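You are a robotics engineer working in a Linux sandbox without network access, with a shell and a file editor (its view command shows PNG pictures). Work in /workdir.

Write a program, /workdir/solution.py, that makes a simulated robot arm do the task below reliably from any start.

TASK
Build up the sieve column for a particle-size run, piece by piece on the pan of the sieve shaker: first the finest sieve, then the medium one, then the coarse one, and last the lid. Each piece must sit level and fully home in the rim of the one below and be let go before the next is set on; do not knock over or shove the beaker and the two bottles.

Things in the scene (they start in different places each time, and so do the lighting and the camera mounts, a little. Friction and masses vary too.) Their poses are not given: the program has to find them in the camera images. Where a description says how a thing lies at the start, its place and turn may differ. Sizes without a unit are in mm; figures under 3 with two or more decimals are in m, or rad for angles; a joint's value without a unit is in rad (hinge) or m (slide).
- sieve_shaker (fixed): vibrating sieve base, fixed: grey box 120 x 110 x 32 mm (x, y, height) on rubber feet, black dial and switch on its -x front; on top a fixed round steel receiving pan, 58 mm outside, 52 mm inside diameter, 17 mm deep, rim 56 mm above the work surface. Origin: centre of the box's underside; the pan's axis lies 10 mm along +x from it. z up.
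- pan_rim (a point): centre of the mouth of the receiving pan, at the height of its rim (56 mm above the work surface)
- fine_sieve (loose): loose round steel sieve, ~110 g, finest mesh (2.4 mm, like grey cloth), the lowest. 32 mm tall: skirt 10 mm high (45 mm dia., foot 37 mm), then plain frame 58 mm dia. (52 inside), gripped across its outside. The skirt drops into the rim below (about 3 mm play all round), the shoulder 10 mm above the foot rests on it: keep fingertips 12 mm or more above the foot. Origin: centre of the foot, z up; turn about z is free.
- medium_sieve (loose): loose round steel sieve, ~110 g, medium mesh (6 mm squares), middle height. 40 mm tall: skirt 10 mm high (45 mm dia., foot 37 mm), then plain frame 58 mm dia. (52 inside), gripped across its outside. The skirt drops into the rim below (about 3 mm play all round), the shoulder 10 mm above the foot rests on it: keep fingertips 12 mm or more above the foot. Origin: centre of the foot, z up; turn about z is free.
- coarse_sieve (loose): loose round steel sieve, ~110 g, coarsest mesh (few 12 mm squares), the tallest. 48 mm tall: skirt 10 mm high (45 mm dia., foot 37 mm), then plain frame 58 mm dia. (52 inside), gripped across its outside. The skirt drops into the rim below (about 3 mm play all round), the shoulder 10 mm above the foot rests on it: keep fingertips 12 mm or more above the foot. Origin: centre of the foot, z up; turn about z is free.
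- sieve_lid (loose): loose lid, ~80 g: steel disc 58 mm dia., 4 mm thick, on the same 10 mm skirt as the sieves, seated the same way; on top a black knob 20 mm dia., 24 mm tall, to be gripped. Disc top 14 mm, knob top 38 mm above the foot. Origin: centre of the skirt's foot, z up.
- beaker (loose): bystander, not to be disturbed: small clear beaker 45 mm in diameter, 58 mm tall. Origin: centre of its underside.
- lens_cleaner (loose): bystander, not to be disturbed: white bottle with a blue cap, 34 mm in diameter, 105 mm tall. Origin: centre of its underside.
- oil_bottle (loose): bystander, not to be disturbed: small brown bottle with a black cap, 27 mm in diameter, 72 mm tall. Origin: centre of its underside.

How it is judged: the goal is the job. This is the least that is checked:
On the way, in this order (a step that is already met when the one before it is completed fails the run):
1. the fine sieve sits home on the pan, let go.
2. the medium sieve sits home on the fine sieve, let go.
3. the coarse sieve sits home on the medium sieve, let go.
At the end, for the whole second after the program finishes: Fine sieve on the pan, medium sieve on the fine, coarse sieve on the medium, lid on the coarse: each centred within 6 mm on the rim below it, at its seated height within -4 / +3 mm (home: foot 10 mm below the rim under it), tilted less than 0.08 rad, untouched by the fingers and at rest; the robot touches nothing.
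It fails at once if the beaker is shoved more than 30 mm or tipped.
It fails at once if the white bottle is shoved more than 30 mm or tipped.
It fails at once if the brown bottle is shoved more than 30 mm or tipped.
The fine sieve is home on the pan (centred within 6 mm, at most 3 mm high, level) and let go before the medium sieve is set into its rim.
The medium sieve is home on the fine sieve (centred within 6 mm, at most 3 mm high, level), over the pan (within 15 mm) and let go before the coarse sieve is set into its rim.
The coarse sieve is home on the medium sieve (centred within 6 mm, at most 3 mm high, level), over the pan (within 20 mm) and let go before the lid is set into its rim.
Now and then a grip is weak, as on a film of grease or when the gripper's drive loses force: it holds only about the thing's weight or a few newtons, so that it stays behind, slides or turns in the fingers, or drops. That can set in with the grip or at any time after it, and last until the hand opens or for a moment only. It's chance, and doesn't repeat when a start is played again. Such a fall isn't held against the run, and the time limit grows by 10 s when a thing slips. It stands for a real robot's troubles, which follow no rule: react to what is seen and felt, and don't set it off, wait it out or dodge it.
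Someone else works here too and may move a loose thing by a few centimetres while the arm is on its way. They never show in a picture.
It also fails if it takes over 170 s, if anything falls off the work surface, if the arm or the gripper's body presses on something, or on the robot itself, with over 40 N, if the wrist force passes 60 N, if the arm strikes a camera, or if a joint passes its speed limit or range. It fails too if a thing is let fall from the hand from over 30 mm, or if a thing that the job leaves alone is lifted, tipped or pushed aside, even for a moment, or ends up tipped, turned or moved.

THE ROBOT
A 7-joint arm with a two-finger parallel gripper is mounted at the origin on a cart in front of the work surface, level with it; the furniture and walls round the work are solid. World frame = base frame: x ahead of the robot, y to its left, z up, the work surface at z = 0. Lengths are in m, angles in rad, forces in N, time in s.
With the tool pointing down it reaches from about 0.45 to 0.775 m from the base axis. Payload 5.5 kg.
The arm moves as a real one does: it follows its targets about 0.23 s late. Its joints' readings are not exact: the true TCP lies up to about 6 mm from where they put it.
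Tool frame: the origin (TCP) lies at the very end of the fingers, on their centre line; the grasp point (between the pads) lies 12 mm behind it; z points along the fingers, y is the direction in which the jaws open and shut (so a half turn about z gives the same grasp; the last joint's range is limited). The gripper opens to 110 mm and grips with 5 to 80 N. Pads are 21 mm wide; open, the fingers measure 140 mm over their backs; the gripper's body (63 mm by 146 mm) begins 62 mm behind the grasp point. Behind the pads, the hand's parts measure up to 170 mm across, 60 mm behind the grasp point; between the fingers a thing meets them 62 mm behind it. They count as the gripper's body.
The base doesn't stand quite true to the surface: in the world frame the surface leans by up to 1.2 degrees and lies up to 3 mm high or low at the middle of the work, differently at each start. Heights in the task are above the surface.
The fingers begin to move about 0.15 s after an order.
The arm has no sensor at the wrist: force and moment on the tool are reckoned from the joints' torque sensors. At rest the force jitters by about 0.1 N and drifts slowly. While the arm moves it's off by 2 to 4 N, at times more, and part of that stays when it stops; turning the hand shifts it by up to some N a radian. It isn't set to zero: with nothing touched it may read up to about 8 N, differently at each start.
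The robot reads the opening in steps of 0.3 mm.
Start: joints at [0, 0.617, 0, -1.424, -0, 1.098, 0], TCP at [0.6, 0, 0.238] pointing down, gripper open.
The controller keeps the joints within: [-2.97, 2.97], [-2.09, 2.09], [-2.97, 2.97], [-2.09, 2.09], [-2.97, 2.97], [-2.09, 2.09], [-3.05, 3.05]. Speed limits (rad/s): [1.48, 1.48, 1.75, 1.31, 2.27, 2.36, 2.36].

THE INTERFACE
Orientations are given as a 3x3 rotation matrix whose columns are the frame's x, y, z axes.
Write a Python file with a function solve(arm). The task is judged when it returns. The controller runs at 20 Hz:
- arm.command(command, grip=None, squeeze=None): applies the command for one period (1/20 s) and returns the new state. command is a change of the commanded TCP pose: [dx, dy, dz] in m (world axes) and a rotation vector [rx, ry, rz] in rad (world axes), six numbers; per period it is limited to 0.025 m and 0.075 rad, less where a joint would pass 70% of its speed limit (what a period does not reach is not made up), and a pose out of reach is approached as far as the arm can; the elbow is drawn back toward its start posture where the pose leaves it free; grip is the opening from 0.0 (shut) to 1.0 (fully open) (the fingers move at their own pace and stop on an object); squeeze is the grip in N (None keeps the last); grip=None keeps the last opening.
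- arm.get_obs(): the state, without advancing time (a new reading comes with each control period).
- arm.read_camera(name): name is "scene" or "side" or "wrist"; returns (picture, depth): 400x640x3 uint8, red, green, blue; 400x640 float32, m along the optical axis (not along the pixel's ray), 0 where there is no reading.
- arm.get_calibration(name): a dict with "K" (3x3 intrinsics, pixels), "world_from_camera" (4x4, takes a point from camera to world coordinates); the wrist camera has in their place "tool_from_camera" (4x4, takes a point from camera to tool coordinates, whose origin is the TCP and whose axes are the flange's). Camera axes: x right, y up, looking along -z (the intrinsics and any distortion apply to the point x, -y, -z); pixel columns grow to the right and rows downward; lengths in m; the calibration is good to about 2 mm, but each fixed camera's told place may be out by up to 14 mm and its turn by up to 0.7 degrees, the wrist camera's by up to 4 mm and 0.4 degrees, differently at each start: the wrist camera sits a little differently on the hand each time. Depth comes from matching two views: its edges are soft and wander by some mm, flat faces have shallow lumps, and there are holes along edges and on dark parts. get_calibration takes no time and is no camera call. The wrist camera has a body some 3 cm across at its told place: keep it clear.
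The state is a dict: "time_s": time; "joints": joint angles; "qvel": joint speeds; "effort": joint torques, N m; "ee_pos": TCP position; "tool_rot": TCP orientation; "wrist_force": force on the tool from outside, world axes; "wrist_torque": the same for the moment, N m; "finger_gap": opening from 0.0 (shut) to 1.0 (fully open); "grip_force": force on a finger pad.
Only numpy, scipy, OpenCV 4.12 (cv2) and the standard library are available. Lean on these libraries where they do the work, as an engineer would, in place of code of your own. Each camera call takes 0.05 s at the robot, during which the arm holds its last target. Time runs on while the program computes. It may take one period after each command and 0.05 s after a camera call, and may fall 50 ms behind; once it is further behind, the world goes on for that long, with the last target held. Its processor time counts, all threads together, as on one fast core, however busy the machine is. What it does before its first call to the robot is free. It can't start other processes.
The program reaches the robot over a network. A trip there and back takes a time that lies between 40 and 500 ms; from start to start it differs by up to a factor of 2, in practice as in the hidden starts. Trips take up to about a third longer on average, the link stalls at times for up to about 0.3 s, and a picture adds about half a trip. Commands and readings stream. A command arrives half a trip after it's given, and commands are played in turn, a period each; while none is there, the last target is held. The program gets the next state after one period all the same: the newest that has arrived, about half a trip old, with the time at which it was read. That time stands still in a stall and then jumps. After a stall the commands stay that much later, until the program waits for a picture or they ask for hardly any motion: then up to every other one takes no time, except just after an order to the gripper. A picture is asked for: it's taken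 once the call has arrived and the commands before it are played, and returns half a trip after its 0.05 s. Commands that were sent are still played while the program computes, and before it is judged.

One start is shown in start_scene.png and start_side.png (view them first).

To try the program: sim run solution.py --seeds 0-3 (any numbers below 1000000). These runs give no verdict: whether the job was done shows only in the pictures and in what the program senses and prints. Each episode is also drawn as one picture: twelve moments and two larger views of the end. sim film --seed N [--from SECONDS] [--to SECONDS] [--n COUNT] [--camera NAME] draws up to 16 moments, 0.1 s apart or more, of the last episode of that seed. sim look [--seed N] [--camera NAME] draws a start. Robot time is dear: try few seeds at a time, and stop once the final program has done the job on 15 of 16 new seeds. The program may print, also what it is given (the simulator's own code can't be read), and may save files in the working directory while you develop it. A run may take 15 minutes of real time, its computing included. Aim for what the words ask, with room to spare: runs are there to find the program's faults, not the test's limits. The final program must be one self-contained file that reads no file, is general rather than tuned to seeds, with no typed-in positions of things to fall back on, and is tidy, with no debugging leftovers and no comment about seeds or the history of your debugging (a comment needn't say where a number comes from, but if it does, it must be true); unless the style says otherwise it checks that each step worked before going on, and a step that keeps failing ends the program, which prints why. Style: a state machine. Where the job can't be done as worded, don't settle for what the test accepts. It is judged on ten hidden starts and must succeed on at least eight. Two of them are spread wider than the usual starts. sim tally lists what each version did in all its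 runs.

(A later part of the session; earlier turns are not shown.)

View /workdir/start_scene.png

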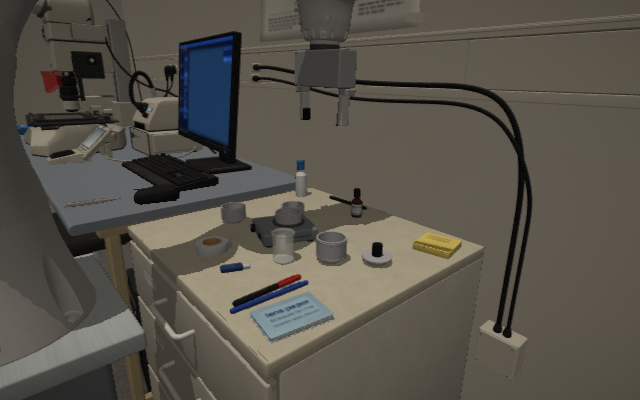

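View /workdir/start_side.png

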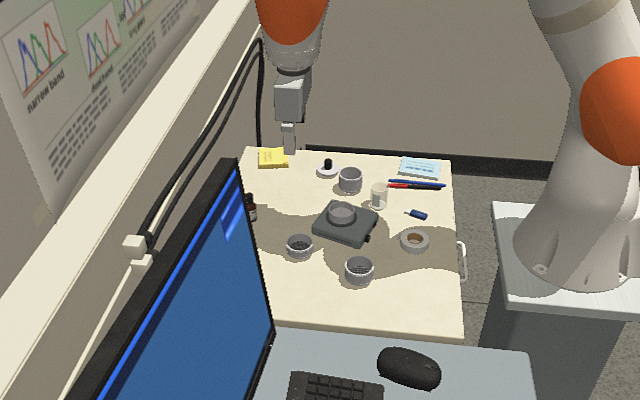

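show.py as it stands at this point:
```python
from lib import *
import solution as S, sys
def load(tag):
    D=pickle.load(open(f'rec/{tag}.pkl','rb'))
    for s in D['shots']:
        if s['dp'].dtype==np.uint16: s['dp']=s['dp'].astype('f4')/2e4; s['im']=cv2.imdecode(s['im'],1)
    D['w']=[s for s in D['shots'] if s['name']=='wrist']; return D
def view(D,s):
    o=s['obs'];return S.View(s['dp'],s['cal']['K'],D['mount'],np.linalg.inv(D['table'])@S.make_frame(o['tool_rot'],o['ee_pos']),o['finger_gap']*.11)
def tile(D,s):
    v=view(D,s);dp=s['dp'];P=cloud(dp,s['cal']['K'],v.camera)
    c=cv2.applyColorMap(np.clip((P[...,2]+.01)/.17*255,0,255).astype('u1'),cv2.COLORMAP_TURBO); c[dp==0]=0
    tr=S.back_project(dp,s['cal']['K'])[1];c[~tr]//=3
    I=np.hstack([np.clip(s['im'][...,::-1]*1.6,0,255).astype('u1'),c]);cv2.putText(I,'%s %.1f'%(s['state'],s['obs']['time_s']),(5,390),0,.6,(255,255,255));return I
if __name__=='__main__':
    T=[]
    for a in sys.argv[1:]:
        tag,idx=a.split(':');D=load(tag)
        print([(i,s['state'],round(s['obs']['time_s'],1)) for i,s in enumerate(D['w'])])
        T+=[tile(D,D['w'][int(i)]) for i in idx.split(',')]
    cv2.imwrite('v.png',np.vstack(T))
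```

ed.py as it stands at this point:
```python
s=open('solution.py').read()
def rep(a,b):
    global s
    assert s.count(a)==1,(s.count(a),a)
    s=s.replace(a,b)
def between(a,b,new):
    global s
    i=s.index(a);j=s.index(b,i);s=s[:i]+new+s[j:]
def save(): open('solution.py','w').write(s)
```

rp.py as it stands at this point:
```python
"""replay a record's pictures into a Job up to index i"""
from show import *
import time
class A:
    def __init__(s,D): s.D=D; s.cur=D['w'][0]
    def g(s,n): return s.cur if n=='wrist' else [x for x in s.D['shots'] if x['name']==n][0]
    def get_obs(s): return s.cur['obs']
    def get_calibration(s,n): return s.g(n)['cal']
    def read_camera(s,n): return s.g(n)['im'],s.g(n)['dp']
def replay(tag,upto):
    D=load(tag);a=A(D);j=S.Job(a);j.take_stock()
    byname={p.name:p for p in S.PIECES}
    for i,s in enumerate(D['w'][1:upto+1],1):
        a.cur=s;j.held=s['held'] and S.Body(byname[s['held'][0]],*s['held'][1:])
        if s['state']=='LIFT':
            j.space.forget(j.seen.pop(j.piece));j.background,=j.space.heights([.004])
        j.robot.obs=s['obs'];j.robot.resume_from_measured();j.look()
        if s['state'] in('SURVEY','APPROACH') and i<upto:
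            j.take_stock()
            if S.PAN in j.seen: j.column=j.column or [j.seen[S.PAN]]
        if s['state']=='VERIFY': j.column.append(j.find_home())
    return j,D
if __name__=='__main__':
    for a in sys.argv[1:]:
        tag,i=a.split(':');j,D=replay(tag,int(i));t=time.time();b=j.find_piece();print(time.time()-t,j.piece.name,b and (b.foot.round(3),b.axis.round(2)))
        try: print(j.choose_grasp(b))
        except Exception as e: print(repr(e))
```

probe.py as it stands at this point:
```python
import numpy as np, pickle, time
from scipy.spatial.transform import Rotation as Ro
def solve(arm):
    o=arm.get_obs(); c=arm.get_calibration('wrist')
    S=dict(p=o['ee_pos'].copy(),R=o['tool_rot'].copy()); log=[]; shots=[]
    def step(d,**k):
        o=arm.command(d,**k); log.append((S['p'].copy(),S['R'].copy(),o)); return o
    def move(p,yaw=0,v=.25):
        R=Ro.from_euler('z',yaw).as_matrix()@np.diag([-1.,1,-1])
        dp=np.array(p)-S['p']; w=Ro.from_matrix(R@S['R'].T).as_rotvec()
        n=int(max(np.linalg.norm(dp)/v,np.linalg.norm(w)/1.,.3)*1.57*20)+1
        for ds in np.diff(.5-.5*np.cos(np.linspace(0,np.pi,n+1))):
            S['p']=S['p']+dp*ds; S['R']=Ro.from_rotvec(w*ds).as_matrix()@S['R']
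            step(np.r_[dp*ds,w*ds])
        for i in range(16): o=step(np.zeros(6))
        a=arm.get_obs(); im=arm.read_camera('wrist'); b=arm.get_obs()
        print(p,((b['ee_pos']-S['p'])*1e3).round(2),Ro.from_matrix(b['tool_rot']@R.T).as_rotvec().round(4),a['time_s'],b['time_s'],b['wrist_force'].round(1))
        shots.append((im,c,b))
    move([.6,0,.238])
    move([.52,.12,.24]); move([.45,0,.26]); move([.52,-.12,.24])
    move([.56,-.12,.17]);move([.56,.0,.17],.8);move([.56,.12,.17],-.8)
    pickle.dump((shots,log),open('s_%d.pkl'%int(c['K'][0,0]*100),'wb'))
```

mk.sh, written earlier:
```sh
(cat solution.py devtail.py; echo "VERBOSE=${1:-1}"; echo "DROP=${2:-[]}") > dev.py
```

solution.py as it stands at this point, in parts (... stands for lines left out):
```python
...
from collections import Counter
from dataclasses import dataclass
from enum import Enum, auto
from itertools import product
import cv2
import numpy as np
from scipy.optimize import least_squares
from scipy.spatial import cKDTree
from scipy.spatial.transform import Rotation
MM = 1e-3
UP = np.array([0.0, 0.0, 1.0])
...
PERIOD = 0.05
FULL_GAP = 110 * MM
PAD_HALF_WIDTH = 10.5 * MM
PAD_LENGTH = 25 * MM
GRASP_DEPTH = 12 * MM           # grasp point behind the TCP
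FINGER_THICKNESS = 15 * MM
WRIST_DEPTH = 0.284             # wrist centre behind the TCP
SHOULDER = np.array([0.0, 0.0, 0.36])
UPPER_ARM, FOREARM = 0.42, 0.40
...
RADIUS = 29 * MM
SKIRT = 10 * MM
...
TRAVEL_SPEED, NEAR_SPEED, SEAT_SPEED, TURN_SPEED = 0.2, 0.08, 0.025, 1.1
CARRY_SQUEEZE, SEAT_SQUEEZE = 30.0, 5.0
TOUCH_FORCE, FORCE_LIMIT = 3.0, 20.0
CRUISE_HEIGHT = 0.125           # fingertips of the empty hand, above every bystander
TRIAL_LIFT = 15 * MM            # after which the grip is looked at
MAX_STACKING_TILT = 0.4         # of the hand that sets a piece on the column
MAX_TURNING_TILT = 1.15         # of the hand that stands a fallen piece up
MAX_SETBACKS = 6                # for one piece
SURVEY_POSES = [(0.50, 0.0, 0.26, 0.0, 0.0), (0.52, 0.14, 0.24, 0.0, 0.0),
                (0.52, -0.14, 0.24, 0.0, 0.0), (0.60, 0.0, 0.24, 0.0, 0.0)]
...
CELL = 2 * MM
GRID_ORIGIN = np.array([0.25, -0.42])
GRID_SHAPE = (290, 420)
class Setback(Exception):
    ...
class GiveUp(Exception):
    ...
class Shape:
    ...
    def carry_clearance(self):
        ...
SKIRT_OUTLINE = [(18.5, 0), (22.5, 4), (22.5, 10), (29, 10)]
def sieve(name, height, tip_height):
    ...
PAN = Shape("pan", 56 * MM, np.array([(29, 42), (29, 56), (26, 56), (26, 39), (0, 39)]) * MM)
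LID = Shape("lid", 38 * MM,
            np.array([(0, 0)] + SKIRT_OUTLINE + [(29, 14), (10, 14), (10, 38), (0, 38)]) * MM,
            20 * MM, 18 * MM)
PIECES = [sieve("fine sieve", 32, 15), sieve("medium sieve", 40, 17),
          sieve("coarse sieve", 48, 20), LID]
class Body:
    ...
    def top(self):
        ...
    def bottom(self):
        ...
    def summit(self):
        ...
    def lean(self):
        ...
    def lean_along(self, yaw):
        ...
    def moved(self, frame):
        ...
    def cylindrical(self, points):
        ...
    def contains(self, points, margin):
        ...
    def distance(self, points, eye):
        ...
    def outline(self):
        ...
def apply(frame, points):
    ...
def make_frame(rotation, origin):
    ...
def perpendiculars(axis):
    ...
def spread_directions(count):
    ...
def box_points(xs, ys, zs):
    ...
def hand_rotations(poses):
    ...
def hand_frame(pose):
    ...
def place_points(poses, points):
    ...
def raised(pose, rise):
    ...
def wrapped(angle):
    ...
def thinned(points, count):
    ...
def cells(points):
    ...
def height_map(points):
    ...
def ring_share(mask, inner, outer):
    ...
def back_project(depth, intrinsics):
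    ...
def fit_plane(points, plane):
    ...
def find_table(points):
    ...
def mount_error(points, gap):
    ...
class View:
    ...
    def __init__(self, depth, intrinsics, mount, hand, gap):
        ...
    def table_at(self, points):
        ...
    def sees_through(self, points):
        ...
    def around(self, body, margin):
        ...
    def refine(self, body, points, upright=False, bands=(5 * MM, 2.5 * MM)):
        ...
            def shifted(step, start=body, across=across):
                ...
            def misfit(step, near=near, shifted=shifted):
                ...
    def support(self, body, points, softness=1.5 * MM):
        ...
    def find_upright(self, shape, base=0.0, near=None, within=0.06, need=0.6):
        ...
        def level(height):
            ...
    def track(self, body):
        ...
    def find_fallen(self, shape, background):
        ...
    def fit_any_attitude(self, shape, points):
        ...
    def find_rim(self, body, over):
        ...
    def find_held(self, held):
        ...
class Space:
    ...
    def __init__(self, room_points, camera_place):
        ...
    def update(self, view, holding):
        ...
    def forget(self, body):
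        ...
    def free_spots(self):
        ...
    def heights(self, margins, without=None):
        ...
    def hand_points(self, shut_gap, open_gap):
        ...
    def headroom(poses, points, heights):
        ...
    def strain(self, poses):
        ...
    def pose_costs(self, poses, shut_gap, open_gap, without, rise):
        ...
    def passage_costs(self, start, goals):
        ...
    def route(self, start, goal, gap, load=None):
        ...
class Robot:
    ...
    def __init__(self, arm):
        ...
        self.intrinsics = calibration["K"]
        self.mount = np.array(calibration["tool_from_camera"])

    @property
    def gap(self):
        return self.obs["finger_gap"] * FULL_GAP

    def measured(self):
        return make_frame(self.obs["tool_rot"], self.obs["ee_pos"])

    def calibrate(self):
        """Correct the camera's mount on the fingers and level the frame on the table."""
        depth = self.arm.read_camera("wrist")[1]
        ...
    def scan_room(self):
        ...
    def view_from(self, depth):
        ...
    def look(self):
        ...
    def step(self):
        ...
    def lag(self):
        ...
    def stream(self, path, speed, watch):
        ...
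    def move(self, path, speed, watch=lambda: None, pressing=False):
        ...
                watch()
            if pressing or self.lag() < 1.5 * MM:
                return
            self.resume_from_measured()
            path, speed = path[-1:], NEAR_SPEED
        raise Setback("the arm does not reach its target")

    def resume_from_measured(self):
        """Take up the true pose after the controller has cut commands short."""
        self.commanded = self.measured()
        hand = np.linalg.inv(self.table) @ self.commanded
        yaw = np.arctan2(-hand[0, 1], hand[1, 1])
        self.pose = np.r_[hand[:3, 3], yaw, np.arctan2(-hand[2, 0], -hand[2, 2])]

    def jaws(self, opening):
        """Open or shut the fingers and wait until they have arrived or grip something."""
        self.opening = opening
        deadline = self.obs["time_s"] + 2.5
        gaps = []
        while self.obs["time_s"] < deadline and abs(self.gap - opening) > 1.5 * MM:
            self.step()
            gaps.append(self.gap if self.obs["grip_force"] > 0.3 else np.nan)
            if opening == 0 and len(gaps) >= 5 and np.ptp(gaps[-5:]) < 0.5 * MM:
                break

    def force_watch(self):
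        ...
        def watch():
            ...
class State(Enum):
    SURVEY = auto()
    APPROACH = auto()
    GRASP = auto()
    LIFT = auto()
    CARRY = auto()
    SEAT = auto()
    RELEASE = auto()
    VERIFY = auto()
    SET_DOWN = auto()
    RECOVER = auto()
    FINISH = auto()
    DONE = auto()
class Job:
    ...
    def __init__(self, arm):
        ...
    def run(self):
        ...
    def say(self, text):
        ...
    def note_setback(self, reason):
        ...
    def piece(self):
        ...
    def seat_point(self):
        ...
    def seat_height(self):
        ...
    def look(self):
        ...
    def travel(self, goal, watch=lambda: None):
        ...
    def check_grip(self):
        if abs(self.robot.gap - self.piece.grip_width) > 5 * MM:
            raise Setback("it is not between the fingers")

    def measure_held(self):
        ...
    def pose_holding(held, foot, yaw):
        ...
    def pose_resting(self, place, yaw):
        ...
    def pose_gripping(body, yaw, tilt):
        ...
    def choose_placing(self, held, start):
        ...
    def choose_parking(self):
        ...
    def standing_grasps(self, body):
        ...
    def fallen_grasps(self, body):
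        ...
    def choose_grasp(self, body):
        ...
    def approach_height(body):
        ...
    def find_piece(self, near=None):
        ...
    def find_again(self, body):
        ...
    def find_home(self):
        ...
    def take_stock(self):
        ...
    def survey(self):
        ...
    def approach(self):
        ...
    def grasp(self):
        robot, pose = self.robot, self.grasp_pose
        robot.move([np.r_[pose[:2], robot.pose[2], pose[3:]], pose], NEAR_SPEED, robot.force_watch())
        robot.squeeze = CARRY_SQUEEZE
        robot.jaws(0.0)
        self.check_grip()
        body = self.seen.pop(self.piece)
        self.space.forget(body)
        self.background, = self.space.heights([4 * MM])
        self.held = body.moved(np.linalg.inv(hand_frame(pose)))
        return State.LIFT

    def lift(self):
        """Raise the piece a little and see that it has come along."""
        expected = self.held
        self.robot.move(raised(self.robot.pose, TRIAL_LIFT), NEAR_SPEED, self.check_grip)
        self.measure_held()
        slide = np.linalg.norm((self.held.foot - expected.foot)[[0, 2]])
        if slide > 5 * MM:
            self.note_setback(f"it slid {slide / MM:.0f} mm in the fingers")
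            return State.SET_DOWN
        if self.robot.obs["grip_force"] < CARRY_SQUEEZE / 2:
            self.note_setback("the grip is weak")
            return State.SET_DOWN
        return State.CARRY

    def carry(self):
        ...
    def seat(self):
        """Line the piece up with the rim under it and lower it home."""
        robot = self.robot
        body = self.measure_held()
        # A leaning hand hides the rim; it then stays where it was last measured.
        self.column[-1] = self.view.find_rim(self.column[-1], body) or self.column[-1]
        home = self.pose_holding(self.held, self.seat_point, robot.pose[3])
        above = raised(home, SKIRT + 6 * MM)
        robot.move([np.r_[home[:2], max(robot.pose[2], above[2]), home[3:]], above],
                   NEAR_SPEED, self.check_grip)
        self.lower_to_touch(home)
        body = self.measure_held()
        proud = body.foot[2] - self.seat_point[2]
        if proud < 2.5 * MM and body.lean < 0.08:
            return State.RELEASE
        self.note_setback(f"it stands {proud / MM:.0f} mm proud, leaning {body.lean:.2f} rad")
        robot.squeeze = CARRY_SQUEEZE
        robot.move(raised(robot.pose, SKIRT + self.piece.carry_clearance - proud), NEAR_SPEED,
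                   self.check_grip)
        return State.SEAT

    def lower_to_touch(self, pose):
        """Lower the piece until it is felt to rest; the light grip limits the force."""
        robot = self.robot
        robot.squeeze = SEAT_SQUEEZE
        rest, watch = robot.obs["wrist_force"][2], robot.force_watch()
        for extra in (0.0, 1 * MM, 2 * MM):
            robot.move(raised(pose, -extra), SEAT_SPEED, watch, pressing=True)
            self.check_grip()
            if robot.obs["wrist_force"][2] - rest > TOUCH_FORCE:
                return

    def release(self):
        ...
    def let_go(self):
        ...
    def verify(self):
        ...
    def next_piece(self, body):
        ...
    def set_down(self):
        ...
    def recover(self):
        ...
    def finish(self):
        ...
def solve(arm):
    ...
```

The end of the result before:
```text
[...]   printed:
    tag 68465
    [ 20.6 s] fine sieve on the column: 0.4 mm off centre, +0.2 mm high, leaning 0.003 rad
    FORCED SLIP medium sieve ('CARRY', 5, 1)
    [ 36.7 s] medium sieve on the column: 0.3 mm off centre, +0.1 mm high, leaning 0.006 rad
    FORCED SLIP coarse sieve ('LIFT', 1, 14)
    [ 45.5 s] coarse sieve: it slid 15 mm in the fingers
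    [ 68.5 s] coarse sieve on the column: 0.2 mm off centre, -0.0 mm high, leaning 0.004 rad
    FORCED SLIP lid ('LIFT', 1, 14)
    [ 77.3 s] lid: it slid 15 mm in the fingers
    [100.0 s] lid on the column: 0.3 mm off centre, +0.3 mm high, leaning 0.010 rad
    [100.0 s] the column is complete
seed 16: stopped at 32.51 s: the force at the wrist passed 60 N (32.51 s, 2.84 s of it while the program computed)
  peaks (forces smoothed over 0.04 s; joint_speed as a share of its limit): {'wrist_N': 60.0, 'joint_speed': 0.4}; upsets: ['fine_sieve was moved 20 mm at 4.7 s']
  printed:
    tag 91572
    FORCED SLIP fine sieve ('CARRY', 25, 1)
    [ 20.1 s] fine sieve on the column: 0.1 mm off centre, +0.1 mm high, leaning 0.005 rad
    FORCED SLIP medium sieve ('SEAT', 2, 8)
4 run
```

```bash
cd /workdir; sim film --seed 16 --from 31 --to 32.5 --n 16 --camera wrist;  python3 - <<'E'
from show import *
for tag in ('35568','95522','68465'):
    D=load(tag)
    print([(s['state'][:2],round(s['held'][1][2]*1e3,1).item()) for s in D['w'] if s['held']])
E
```

View /workdir/pics/part_3_16.png

```text
picture: /workdir/pics/part_3_16.png
[('LI', 15.0), ('SE', 15.5), ('SE', 15.5), ('LI', 18.0), ('SE', 18.0), ('SE', 21.7), ('LI', 20.0), ('SE', 19.9), ('SE', 19.9), ('LI', 18.0), ('SE', 18.0), ('SE', 18.0)]
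[('LI', 15.0), ('SE', 15.0), ('SE', 14.9), ('LI', 17.0), ('SE', 17.0), ('SE', 17.1), ('LI', 20.0), ('SE', 20.0), ('SE', 22.0), ('LI', 18.0), ('SE', 18.0), ('SE', 18.0)]
[('LI', 15.0), ('SE', 14.9), ('SE', 14.9), ('LI', 17.0), ('SE', 16.8), ('SE', 29.6), ('LI', 20.0), ('LI', 20.0), ('SE', 20.1), ('SE', 19.8), ('LI', 18.0), ('LI', 18.0), ('SE', 18.0), ('SE', 18.1)]
```

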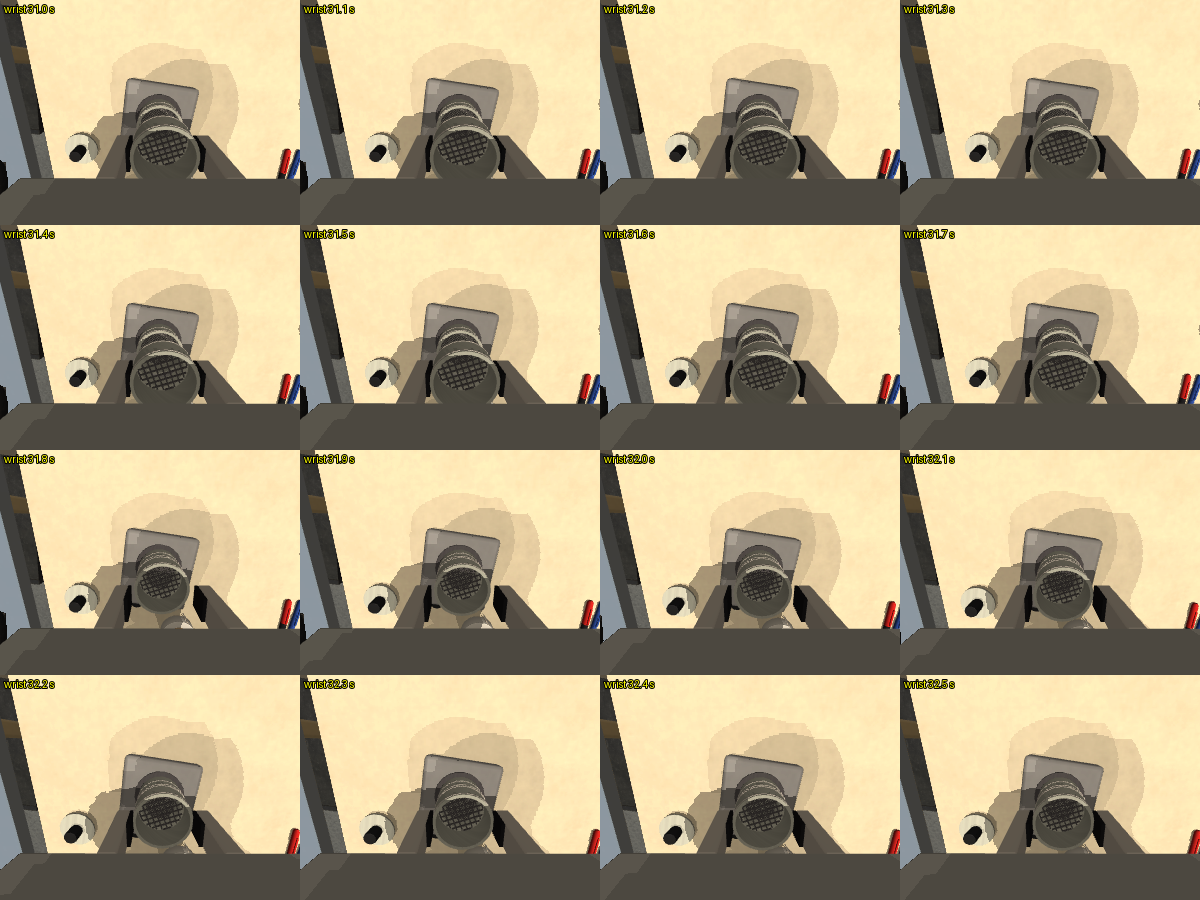

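```bash
cd /workdir; python3 - <<'E'
from ed import *
rep('''        if abs(self.robot.gap - self.piece.grip_width) > 5 * MM:
''','''        if abs(self.robot.gap - self.piece.grip_width) > 5 * MM or not self.robot.gripping:
''')
rep('''    def measured(self):''','''    @property
    def gripping(self):
        return self.obs["grip_force"] > 0.1

    def measured(self):''')
rep('''self.gap if self.obs["grip_force"] > 0.3 else''','''self.gap if self.gripping else''')
rep('''    def resume_from_measured(self):''','''    def recoil(self):
        """Pull the target at once to above where the hand was last felt to be."""
        height = max(self.pose[2], apply(np.linalg.inv(self.table), self.obs["ee_pos"])[2]) + 8 * MM
        while self.pose[2] < height:
            self.pose = raised(self.pose, 6 * MM)
            self.step()
        self.move(self.pose, NEAR_SPEED)

    def resume_from_measured(self):''')
rep('''        rest, watch = robot.obs["wrist_force"][2], robot.force_watch()
        for extra in (0.0, 1 * MM, 2 * MM):
            robot.move(raised(pose, -extra), SEAT_SPEED, watch, pressing=True)
            self.check_grip()
''','''        rest, check_force = robot.obs["wrist_force"][2], robot.force_watch()

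        def watch():
            check_force()
            self.check_grip()

        for extra in (0.0, 1 * MM, 2 * MM):
            robot.move(raised(pose, -extra), SEAT_SPEED, watch, pressing=True)
''')
rep('''                   NEAR_SPEED, self.check_grip)
        self.lower_to_touch(home)''','''                   SEAT_SPEED, self.check_grip)
        self.lower_to_touch(home)''')
between('''        robot.squeeze = CARRY_SQUEEZE
        if self.held is None:''','''        dropped,''','''        if self.held is None and robot.opening == 0:
            robot.jaws(min(FULL_GAP, robot.gap + 16 * MM))
        robot.recoil()
        if self.held is not None and robot.gap > 5 * MM and robot.gripping:
            robot.squeeze = CARRY_SQUEEZE
            held = self.look().find_held(self.held)
            self.held = held or self.held
            return State.CARRY if held and self.setbacks[self.piece] == 1 else State.SET_DOWN
''')
save()
E
sh mk.sh 0 "[]" "[('SEAT',1,3),('SEAT',2,8),('SEAT',8,3),('SEAT',25,3),('SEAT',45,3),('LIFT',10,4)]"; sim run dev.py --seeds 16-19 | grep -v -e drawn -e mount
```

```text
seed 16: ran (115.6 s, 8.89 s of it while the program computed)
  peaks (forces smoothed over 0.04 s; joint_speed as a share of its limit): {'wrist_N': 11.15, 'joint_speed': 0.41}; upsets: ['fine_sieve was moved 20 mm at 4.7 s']
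  printed:
    tag 91572
    FORCED SLIP fine sieve ('SEAT', 2, 8)
    [ 15.4 s] fine sieve: SEAT: it is not between the fingers
    [ 18.4 s] fine sieve on the column: 3.6 mm off centre, -0.0 mm high, leaning 0.004 rad
    FORCED SLIP medium sieve ('SEAT', 45, 3)
    [ 32.1 s] medium sieve: SEAT: it is not between the fingers
    [ 41.8 s] medium sieve on the column: 0.4 mm off centre, -0.1 mm high, leaning 0.007 rad
    [ 51.0 s] coarse sieve: it slid 15 mm in the fingers
    FORCED SLIP coarse sieve ('SEAT', 45, 3)
    [ 69.3 s] coarse sieve: SEAT: it is not between the fingers
    [ 96.6 s] coarse sieve on the column: 0.2 mm off centre, -0.2 mm high, leaning 0.003 rad
    [114.0 s] lid on the column: 0.3 mm off centre, +0.1 mm high, leaning 0.003 rad
    [114.0 s] the column is complete
seed 17: ran (70.69 s, 5.73 s of it while the program computed)
  peaks (forces smoothed over 0.04 s; joint_speed as a share of its limit): {'wrist_N': 11.46, 'joint_speed': 0.44}
  printed:
    tag 98793
    [ 21.6 s] fine sieve on the column: 0.3 mm off centre, +0.0 mm high, leaning 0.003 rad
    FORCED SLIP medium sieve ('LIFT', 10, 4)
    [ 29.2 s] medium sieve: LIFT: it is not between the fingers
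    [ 40.3 s] medium sieve on the column: 0.4 mm off centre, -0.0 mm high, leaning 0.009 rad
    FORCED SLIP coarse sieve ('SEAT', 2, 8)
    [ 52.0 s] coarse sieve: SEAT: it is not between the fingers
    [ 54.5 s] coarse sieve on the column: 1.0 mm off centre, -0.1 mm high, leaning 0.017 rad
    FORCED SLIP lid ('SEAT', 8, 3)
    [ 66.6 s] lid: SEAT: it is not between the fingers
    [ 69.1 s] lid on the column: 0.7 mm off centre, -0.1 mm high, leaning 0.002 rad
    [ 69.1 s] the column is complete
seed 18: stopped at 59.99 s: the arm or the gripper's body pressed on something with over 40 N (gripper body/arm wrist3 on cable_right_1_c2) (59.99 s, 5.35 s of it while the program computed)
  peaks (forces smoothed over 0.04 s; joint_speed as a share of its limit): {'wrist_N': 41.74, 'joint_speed': 0.47}; upsets: ['fine_sieve was moved 35 mm at 4.2 s']
  printed:
    tag 10589
    FORCED SLIP fine sieve ('LIFT', 10, 4)
    [ 10.1 s] fine sieve: LIFT: it is not between the fingers
    [ 18.5 s] fine sieve on the column: 0.5 mm off centre, +0.3 mm high, leaning 0.005 rad
    [ 35.6 s] medium sieve on the column: 0.7 mm off centre, -0.1 mm high, leaning 0.007 rad
    FORCED SLIP coarse sieve ('SEAT', 45, 3)
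    [ 48.9 s] coarse sieve: SEAT: it is not between the fingers
    [ 58.4 s] coarse sieve on the column: 0.6 mm off centre, -0.1 mm high, leaning 0.006 rad
seed 19: ran (81.25 s, 6.95 s of it while the program computed)
  peaks (forces smoothed over 0.04 s; joint_speed as a share of its limit): {'wrist_N': 11.08, 'joint_speed': 0.47}
  printed:
    tag 82501
    FORCED SLIP fine sieve ('SEAT', 8, 3)
    [ 14.7 s] fine sieve: SEAT: it is not between the fingers
    [ 22.4 s] fine sieve on the column: 2.7 mm off centre, -0.3 mm high, leaning 0.003 rad
    FORCED SLIP medium sieve ('SEAT', 45, 3)
    [ 35.1 s] medium sieve: SEAT: it is not between the fingers
    [ 43.7 s] medium sieve on the column: 0.5 mm off centre, -0.2 mm high, leaning 0.009 rad
    FORCED SLIP coarse sieve ('LIFT', 10, 4)
    [ 50.9 s] coarse sieve: LIFT: it is not between the fingers
    [ 60.3 s] coarse sieve on the column: 0.4 mm off centre, -0.0 mm high, leaning 0.010 rad
    [ 79.7 s] lid on the column: 0.4 mm off centre, +0.1 mm high, leaning 0.007 rad
    [ 79.7 s] the column is complete
4 run
```

```bash
cd /workdir; sim film --seed 18 --from 58.4 --to 60 --n 12 --camera side; cat > t6.py <<'E'
from rp import *
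import glob
T=[]
for tag in ['10589','91572','98793','82501','68465','95522','35568','52012']:
    D=load(tag);a=A(D);j=S.Job(a);R=j.space.room.data
    R=R[(abs(R[:,1])<.3)&(R[:,0]>.68)]
    I=np.zeros((400,350,3),'u1')
    for n,col in (('scene',(0,255,0)),('side',(0,0,255))):
        s=a.g(n);p,t=S.back_project(s['dp'],s['cal']['K']);P=S.apply(np.linalg.inv(j.robot.table)@s['cal']['world_from_camera'],p[t]);P=P[(abs(P[:,1])<.25)&(P[:,0]>.68)&(P[:,0]<.85)&(P[:,2]>.25)&(P[:,2]<.45)]
        I[((.45-P[:,2])*1999).astype(int),((P[:,0]-.68)*2000).astype(int)]=col
    R=R[(R[:,0]<.85)&(R[:,2]>.25)&(R[:,2]<.45)]
    for p in R: cv2.circle(I,(int((p[0]-.68)*2000),int((.45-p[2])*1999)),1,(255,255,255),-1)
    I[::3,40]=255;I[::3,80]=255;I[::3,120]=255;I[300,::3]=255;T.append(I)
cv2.imwrite('v2.png',np.vstack([np.hstack(T[:4]),np.hstack(T[4:])]))
D=load('91572')
for st,c,g,sq,o in D['log']:
    if 49.2<o['time_s']<51.2: print(st,'%.2f'%o['time_s'],g,sq,'z %.2f'%(o['ee_pos'][2]*1e3),o['wrist_force'].round(1),'%.1f %.1f'%(o['grip_force'],o['finger_gap']*110))
E
python3 t6.py
```

View /workdir/pics/part_4_18.png

View /workdir/v2.png

```text
picture: /workdir/pics/part_4_18.png
GRASP 49.24 0.0 30.0 z 21.92 [ 1.5 -0.8  4.8] 30.0 56.8
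GRASP 49.29 0.0 30.0 z 21.92 [ 1.6 -0.8  5. ] 30.0 56.8
GRASP 49.33 0.0 30.0 z 21.92 [ 1.8 -1.   4.3] 12.7 56.2
GRASP 49.39 0.0 30.0 z 21.91 [ 1.8 -1.2  4.2] 5.7 56.2
GRASP 49.45 0.0 30.0 z 21.92 [ 1.9 -1.2  4.2] 5.4 56.2
GRASP 49.48 0.0 30.0 z 21.91 [ 1.9 -1.1  4.3] 5.3 56.2
GRASP 49.53 0.0 30.0 z 21.92 [ 1.8 -1.   4.3] 5.3 56.2
LIFT 49.60 0.0 30.0 z 21.92 [ 1.8 -1.   4.4] 5.3 56.2
LIFT 49.64 0.0 30.0 z 21.91 [ 1.7 -1.   4.3] 5.3 56.2
LIFT 49.69 0.0 30.0 z 21.91 [ 1.8 -1.   4.3] 5.3 56.2
LIFT 49.74 0.0 30.0 z 21.93 [ 1.8 -1.   4.3] 5.3 56.2
LIFT 49.79 0.0 30.0 z 21.92 [ 1.8 -1.   4.4] 5.3 56.2
LIFT 49.84 0.0 30.0 z 21.91 [ 1.9 -1.   4.2] 5.3 56.2
LIFT 49.88 0.0 30.0 z 21.92 [ 1.9 -1.   3.4] 5.3 56.2
LIFT 49.93 0.0 30.0 z 21.97 [ 1.8 -1.2  3.2] 5.3 56.2
LIFT 49.98 0.0 30.0 z 22.15 [ 2.  -1.1  3. ] 5.3 56.2
LIFT 50.05 0.0 30.0 z 22.88 [ 1.6 -1.1  2.4] 5.3 56.2
LIFT 50.09 0.0 30.0 z 23.70 [ 1.6 -1.2  1.8] 5.3 56.2
LIFT 50.13 0.0 30.0 z 24.91 [ 0.9 -1.7  1.3] 5.3 56.2
LIFT 50.19 0.0 30.0 z 27.03 [ 0.9 -1.1  1.5] 5.3 56.2
LIFT 50.24 0.0 30.0 z 29.06 [ 0.4 -1.4  1.8] 5.3 56.2
LIFT 50.29 0.0 30.0 z 31.01 [ 0.6 -1.5  1.8] 5.3 56.2
LIFT 50.34 0.0 30.0 z 32.69 [ 0.1 -1.   2. ] 5.3 56.2
LIFT 50.38 0.0 30.0 z 33.80 [ 0.6 -1.2  2.5] 5.3 56.2
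LIFT 50.43 0.0 30.0 z 34.80 [ 0.9 -1.2  1.8] 5.3 56.2
LIFT 50.49 0.0 30.0 z 35.61 [ 1.1 -1.2  1.6] 5.3 56.2
LIFT 50.54 0.0 30.0 z 36.05 [ 1.1 -1.4  1.4] 5.3 56.2
LIFT 50.59 0.0 30.0 z 36.36 [ 1.3 -1.1  1.4] 5.3 56.2
SET_DOWN 51.16 0.0 30.0 z 36.91 [ 1.2 -1.1  0.9] 5.3 56.2
```

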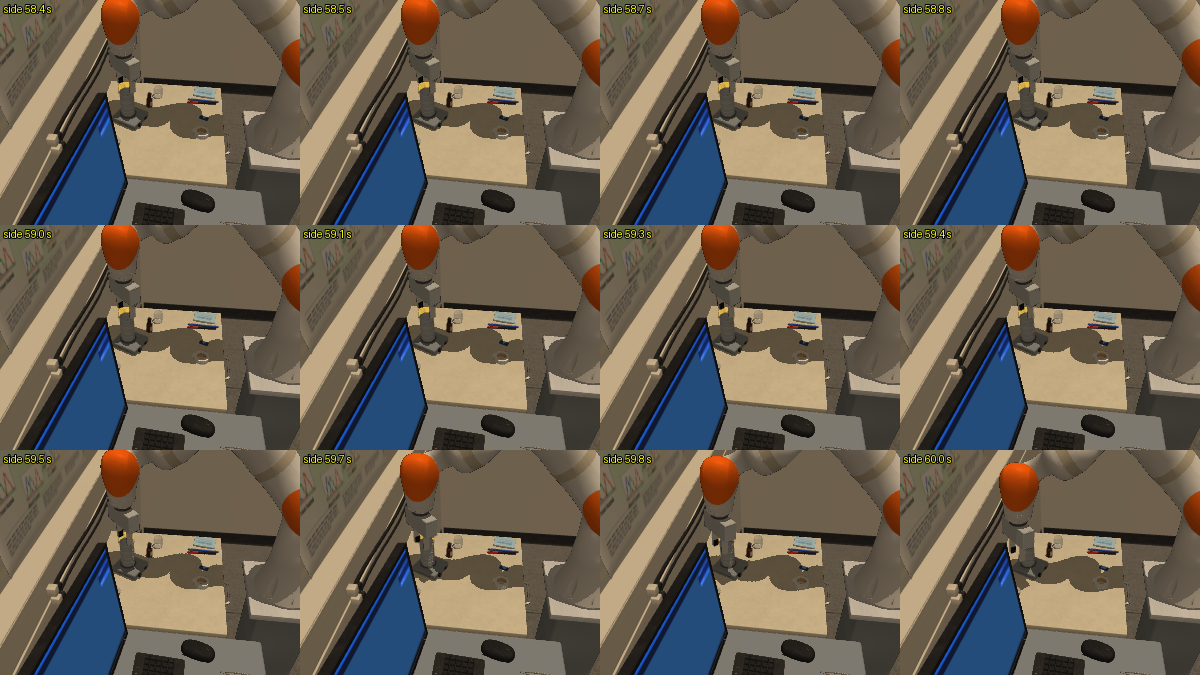

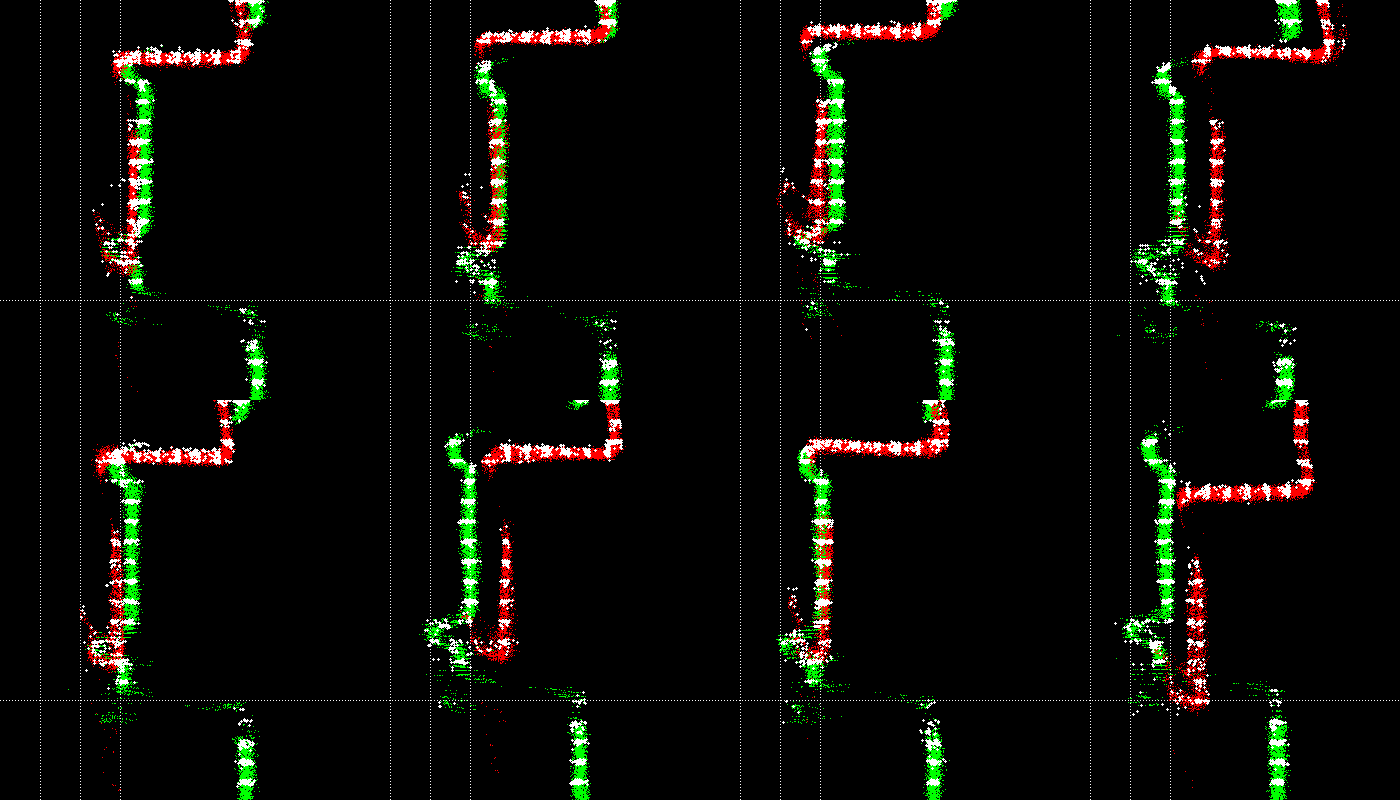

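```bash
cd /workdir; (cat solution.py; cat <<'E'

def solve(arm):
    import pickle
    r=Robot(arm); r.calibrate(); out=[]
    for pose in [(.57,-.2,.30,1.57,0),(.57,0,.30,1.57,0),(.57,.16,.30,1.57,0)]:
        r.move(np.array(pose),.2); im,dp=arm.read_camera('wrist'); r.obs=arm.get_obs()
        p,t=back_project(dp,r.intrinsics); out.append((im,apply(np.linalg.inv(r.table)@r.measured()@r.mount,p[t])))
    pickle.dump(out,open('wall.pkl','wb'))
E
) > probe.py; sim run probe.py --seeds 18; cat > t7.py <<'E'
from rp import *
import glob
out=pickle.load(open('wall.pkl','rb'));P=np.vstack([o[1] for o in out]);T=[]
for y in np.arange(-.3,.31,.1):
    q=P[(abs(P[:,1]-y)<.02)&(P[:,0]>.68)&(P[:,0]<.82)&(P[:,2]>.22)&(P[:,2]<.45)]
    I=np.zeros((460,280,3),'u1');I[((.45-q[:,2])*1999).astype(int),((q[:,0]-.68)*2000).astype(int)]=255
    I[::3,40]=255;I[::3,80]=255;I[::3,120]=255;I[300,::3]=255;T.append(I)
cv2.imwrite('v.png',np.vstack([np.hstack(T)[:,:1920],np.hstack([np.clip(o[0][...,::-1]*1.5,0,255).astype('u1') for o in out])]))
for f in sorted(glob.glob('rec/*.pkl')):
    D=load(f[4:9]);a=A(D);r=S.Robot(a);r.calibrate();res=[]
    for n in ('scene','side'):
        s=a.g(n);p,t=S.back_project(s['dp'],s['cal']['K']);P=S.apply(np.linalg.inv(r.table)@s['cal']['world_from_camera'],p[t]);P=P[(abs(P[:,1])<.3)&(P[:,0]>.7)&(P[:,0]<.95)&(P[:,2]>.15)&(P[:,2]<.7)]
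        w=np.percentile(P[:,0],80);q=P[P[:,0]<w-.035];res.append([w,np.median(q[:,0]),np.percentile(q[:,2],5)])
    print(np.round(res,3).tolist(),np.mean(res,0).round(3))
E
python3 t7.py
```

View /workdir/v.png

```text
seed 18: ran (8.65 s, 0.13 s of it while the program computed)
  peaks (forces smoothed over 0.04 s; joint_speed as a share of its limit): {'wrist_N': 1.4, 'joint_speed': 0.55}
seed 18 drawn, picture: /workdir/pics/film_45_18.png
1 run
[[0.806, 0.749, 0.307], [0.8, 0.747, 0.319]] [0.803 0.748 0.313]
[[0.801, 0.743, 0.305], [0.8, 0.748, 0.326]] [0.801 0.746 0.316]
[[0.805, 0.747, 0.32], [0.8, 0.747, 0.316]] [0.802 0.747 0.318]
[[0.798, 0.741, 0.309], [0.811, 0.759, 0.314]] [0.805 0.75  0.311]
[[0.809, 0.751, 0.309], [0.799, 0.746, 0.317]] [0.804 0.748 0.313]
[[0.813, 0.754, 0.309], [0.793, 0.739, 0.331]] [0.803 0.747 0.32 ]
[[0.792, 0.736, 0.303], [0.815, 0.762, 0.332]] [0.804 0.749 0.317]
[[0.796, 0.737, 0.319], [0.81, 0.757, 0.327]] [0.803 0.747 0.323]
[[0.797, 0.74, 0.311], [0.799, 0.743, 0.323]] [0.798 0.741 0.317]
[[0.796, 0.74, 0.313], [0.8, 0.748, 0.31]] [0.798 0.744 0.312]
[[0.807, 0.75, 0.309], [0.798, 0.743, 0.32]] [0.802 0.746 0.315]
[[0.794, 0.737, 0.317], [0.806, 0.753, 0.299]] [0.8   0.745 0.308]
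[[0.803, 0.744, 0.308], [0.792, 0.738, 0.319]] [0.797 0.741 0.314]
[[0.797, 0.74, 0.306], [0.799, 0.745, 0.335]] [0.798 0.743 0.32 ]
[[0.799, 0.743, 0.303], [0.817, 0.763, 0.32]] [0.808 0.753 0.311]
[[0.811, 0.754, 0.304], [0.804, 0.753, 0.328]] [0.808 0.753 0.316]
[[0.804, 0.747, 0.318], [0.798, 0.743, 0.308]] [0.801 0.745 0.313]
[[0.796, 0.739, 0.315], [0.81, 0.758, 0.322]] [0.803 0.748 0.318]
[[0.8, 0.743, 0.307], [0.804, 0.751, 0.325]] [0.802 0.747 0.316]
[[0.804, 0.747, 0.313], [0.794, 0.74, 0.332]] [0.799 0.743 0.322]
```

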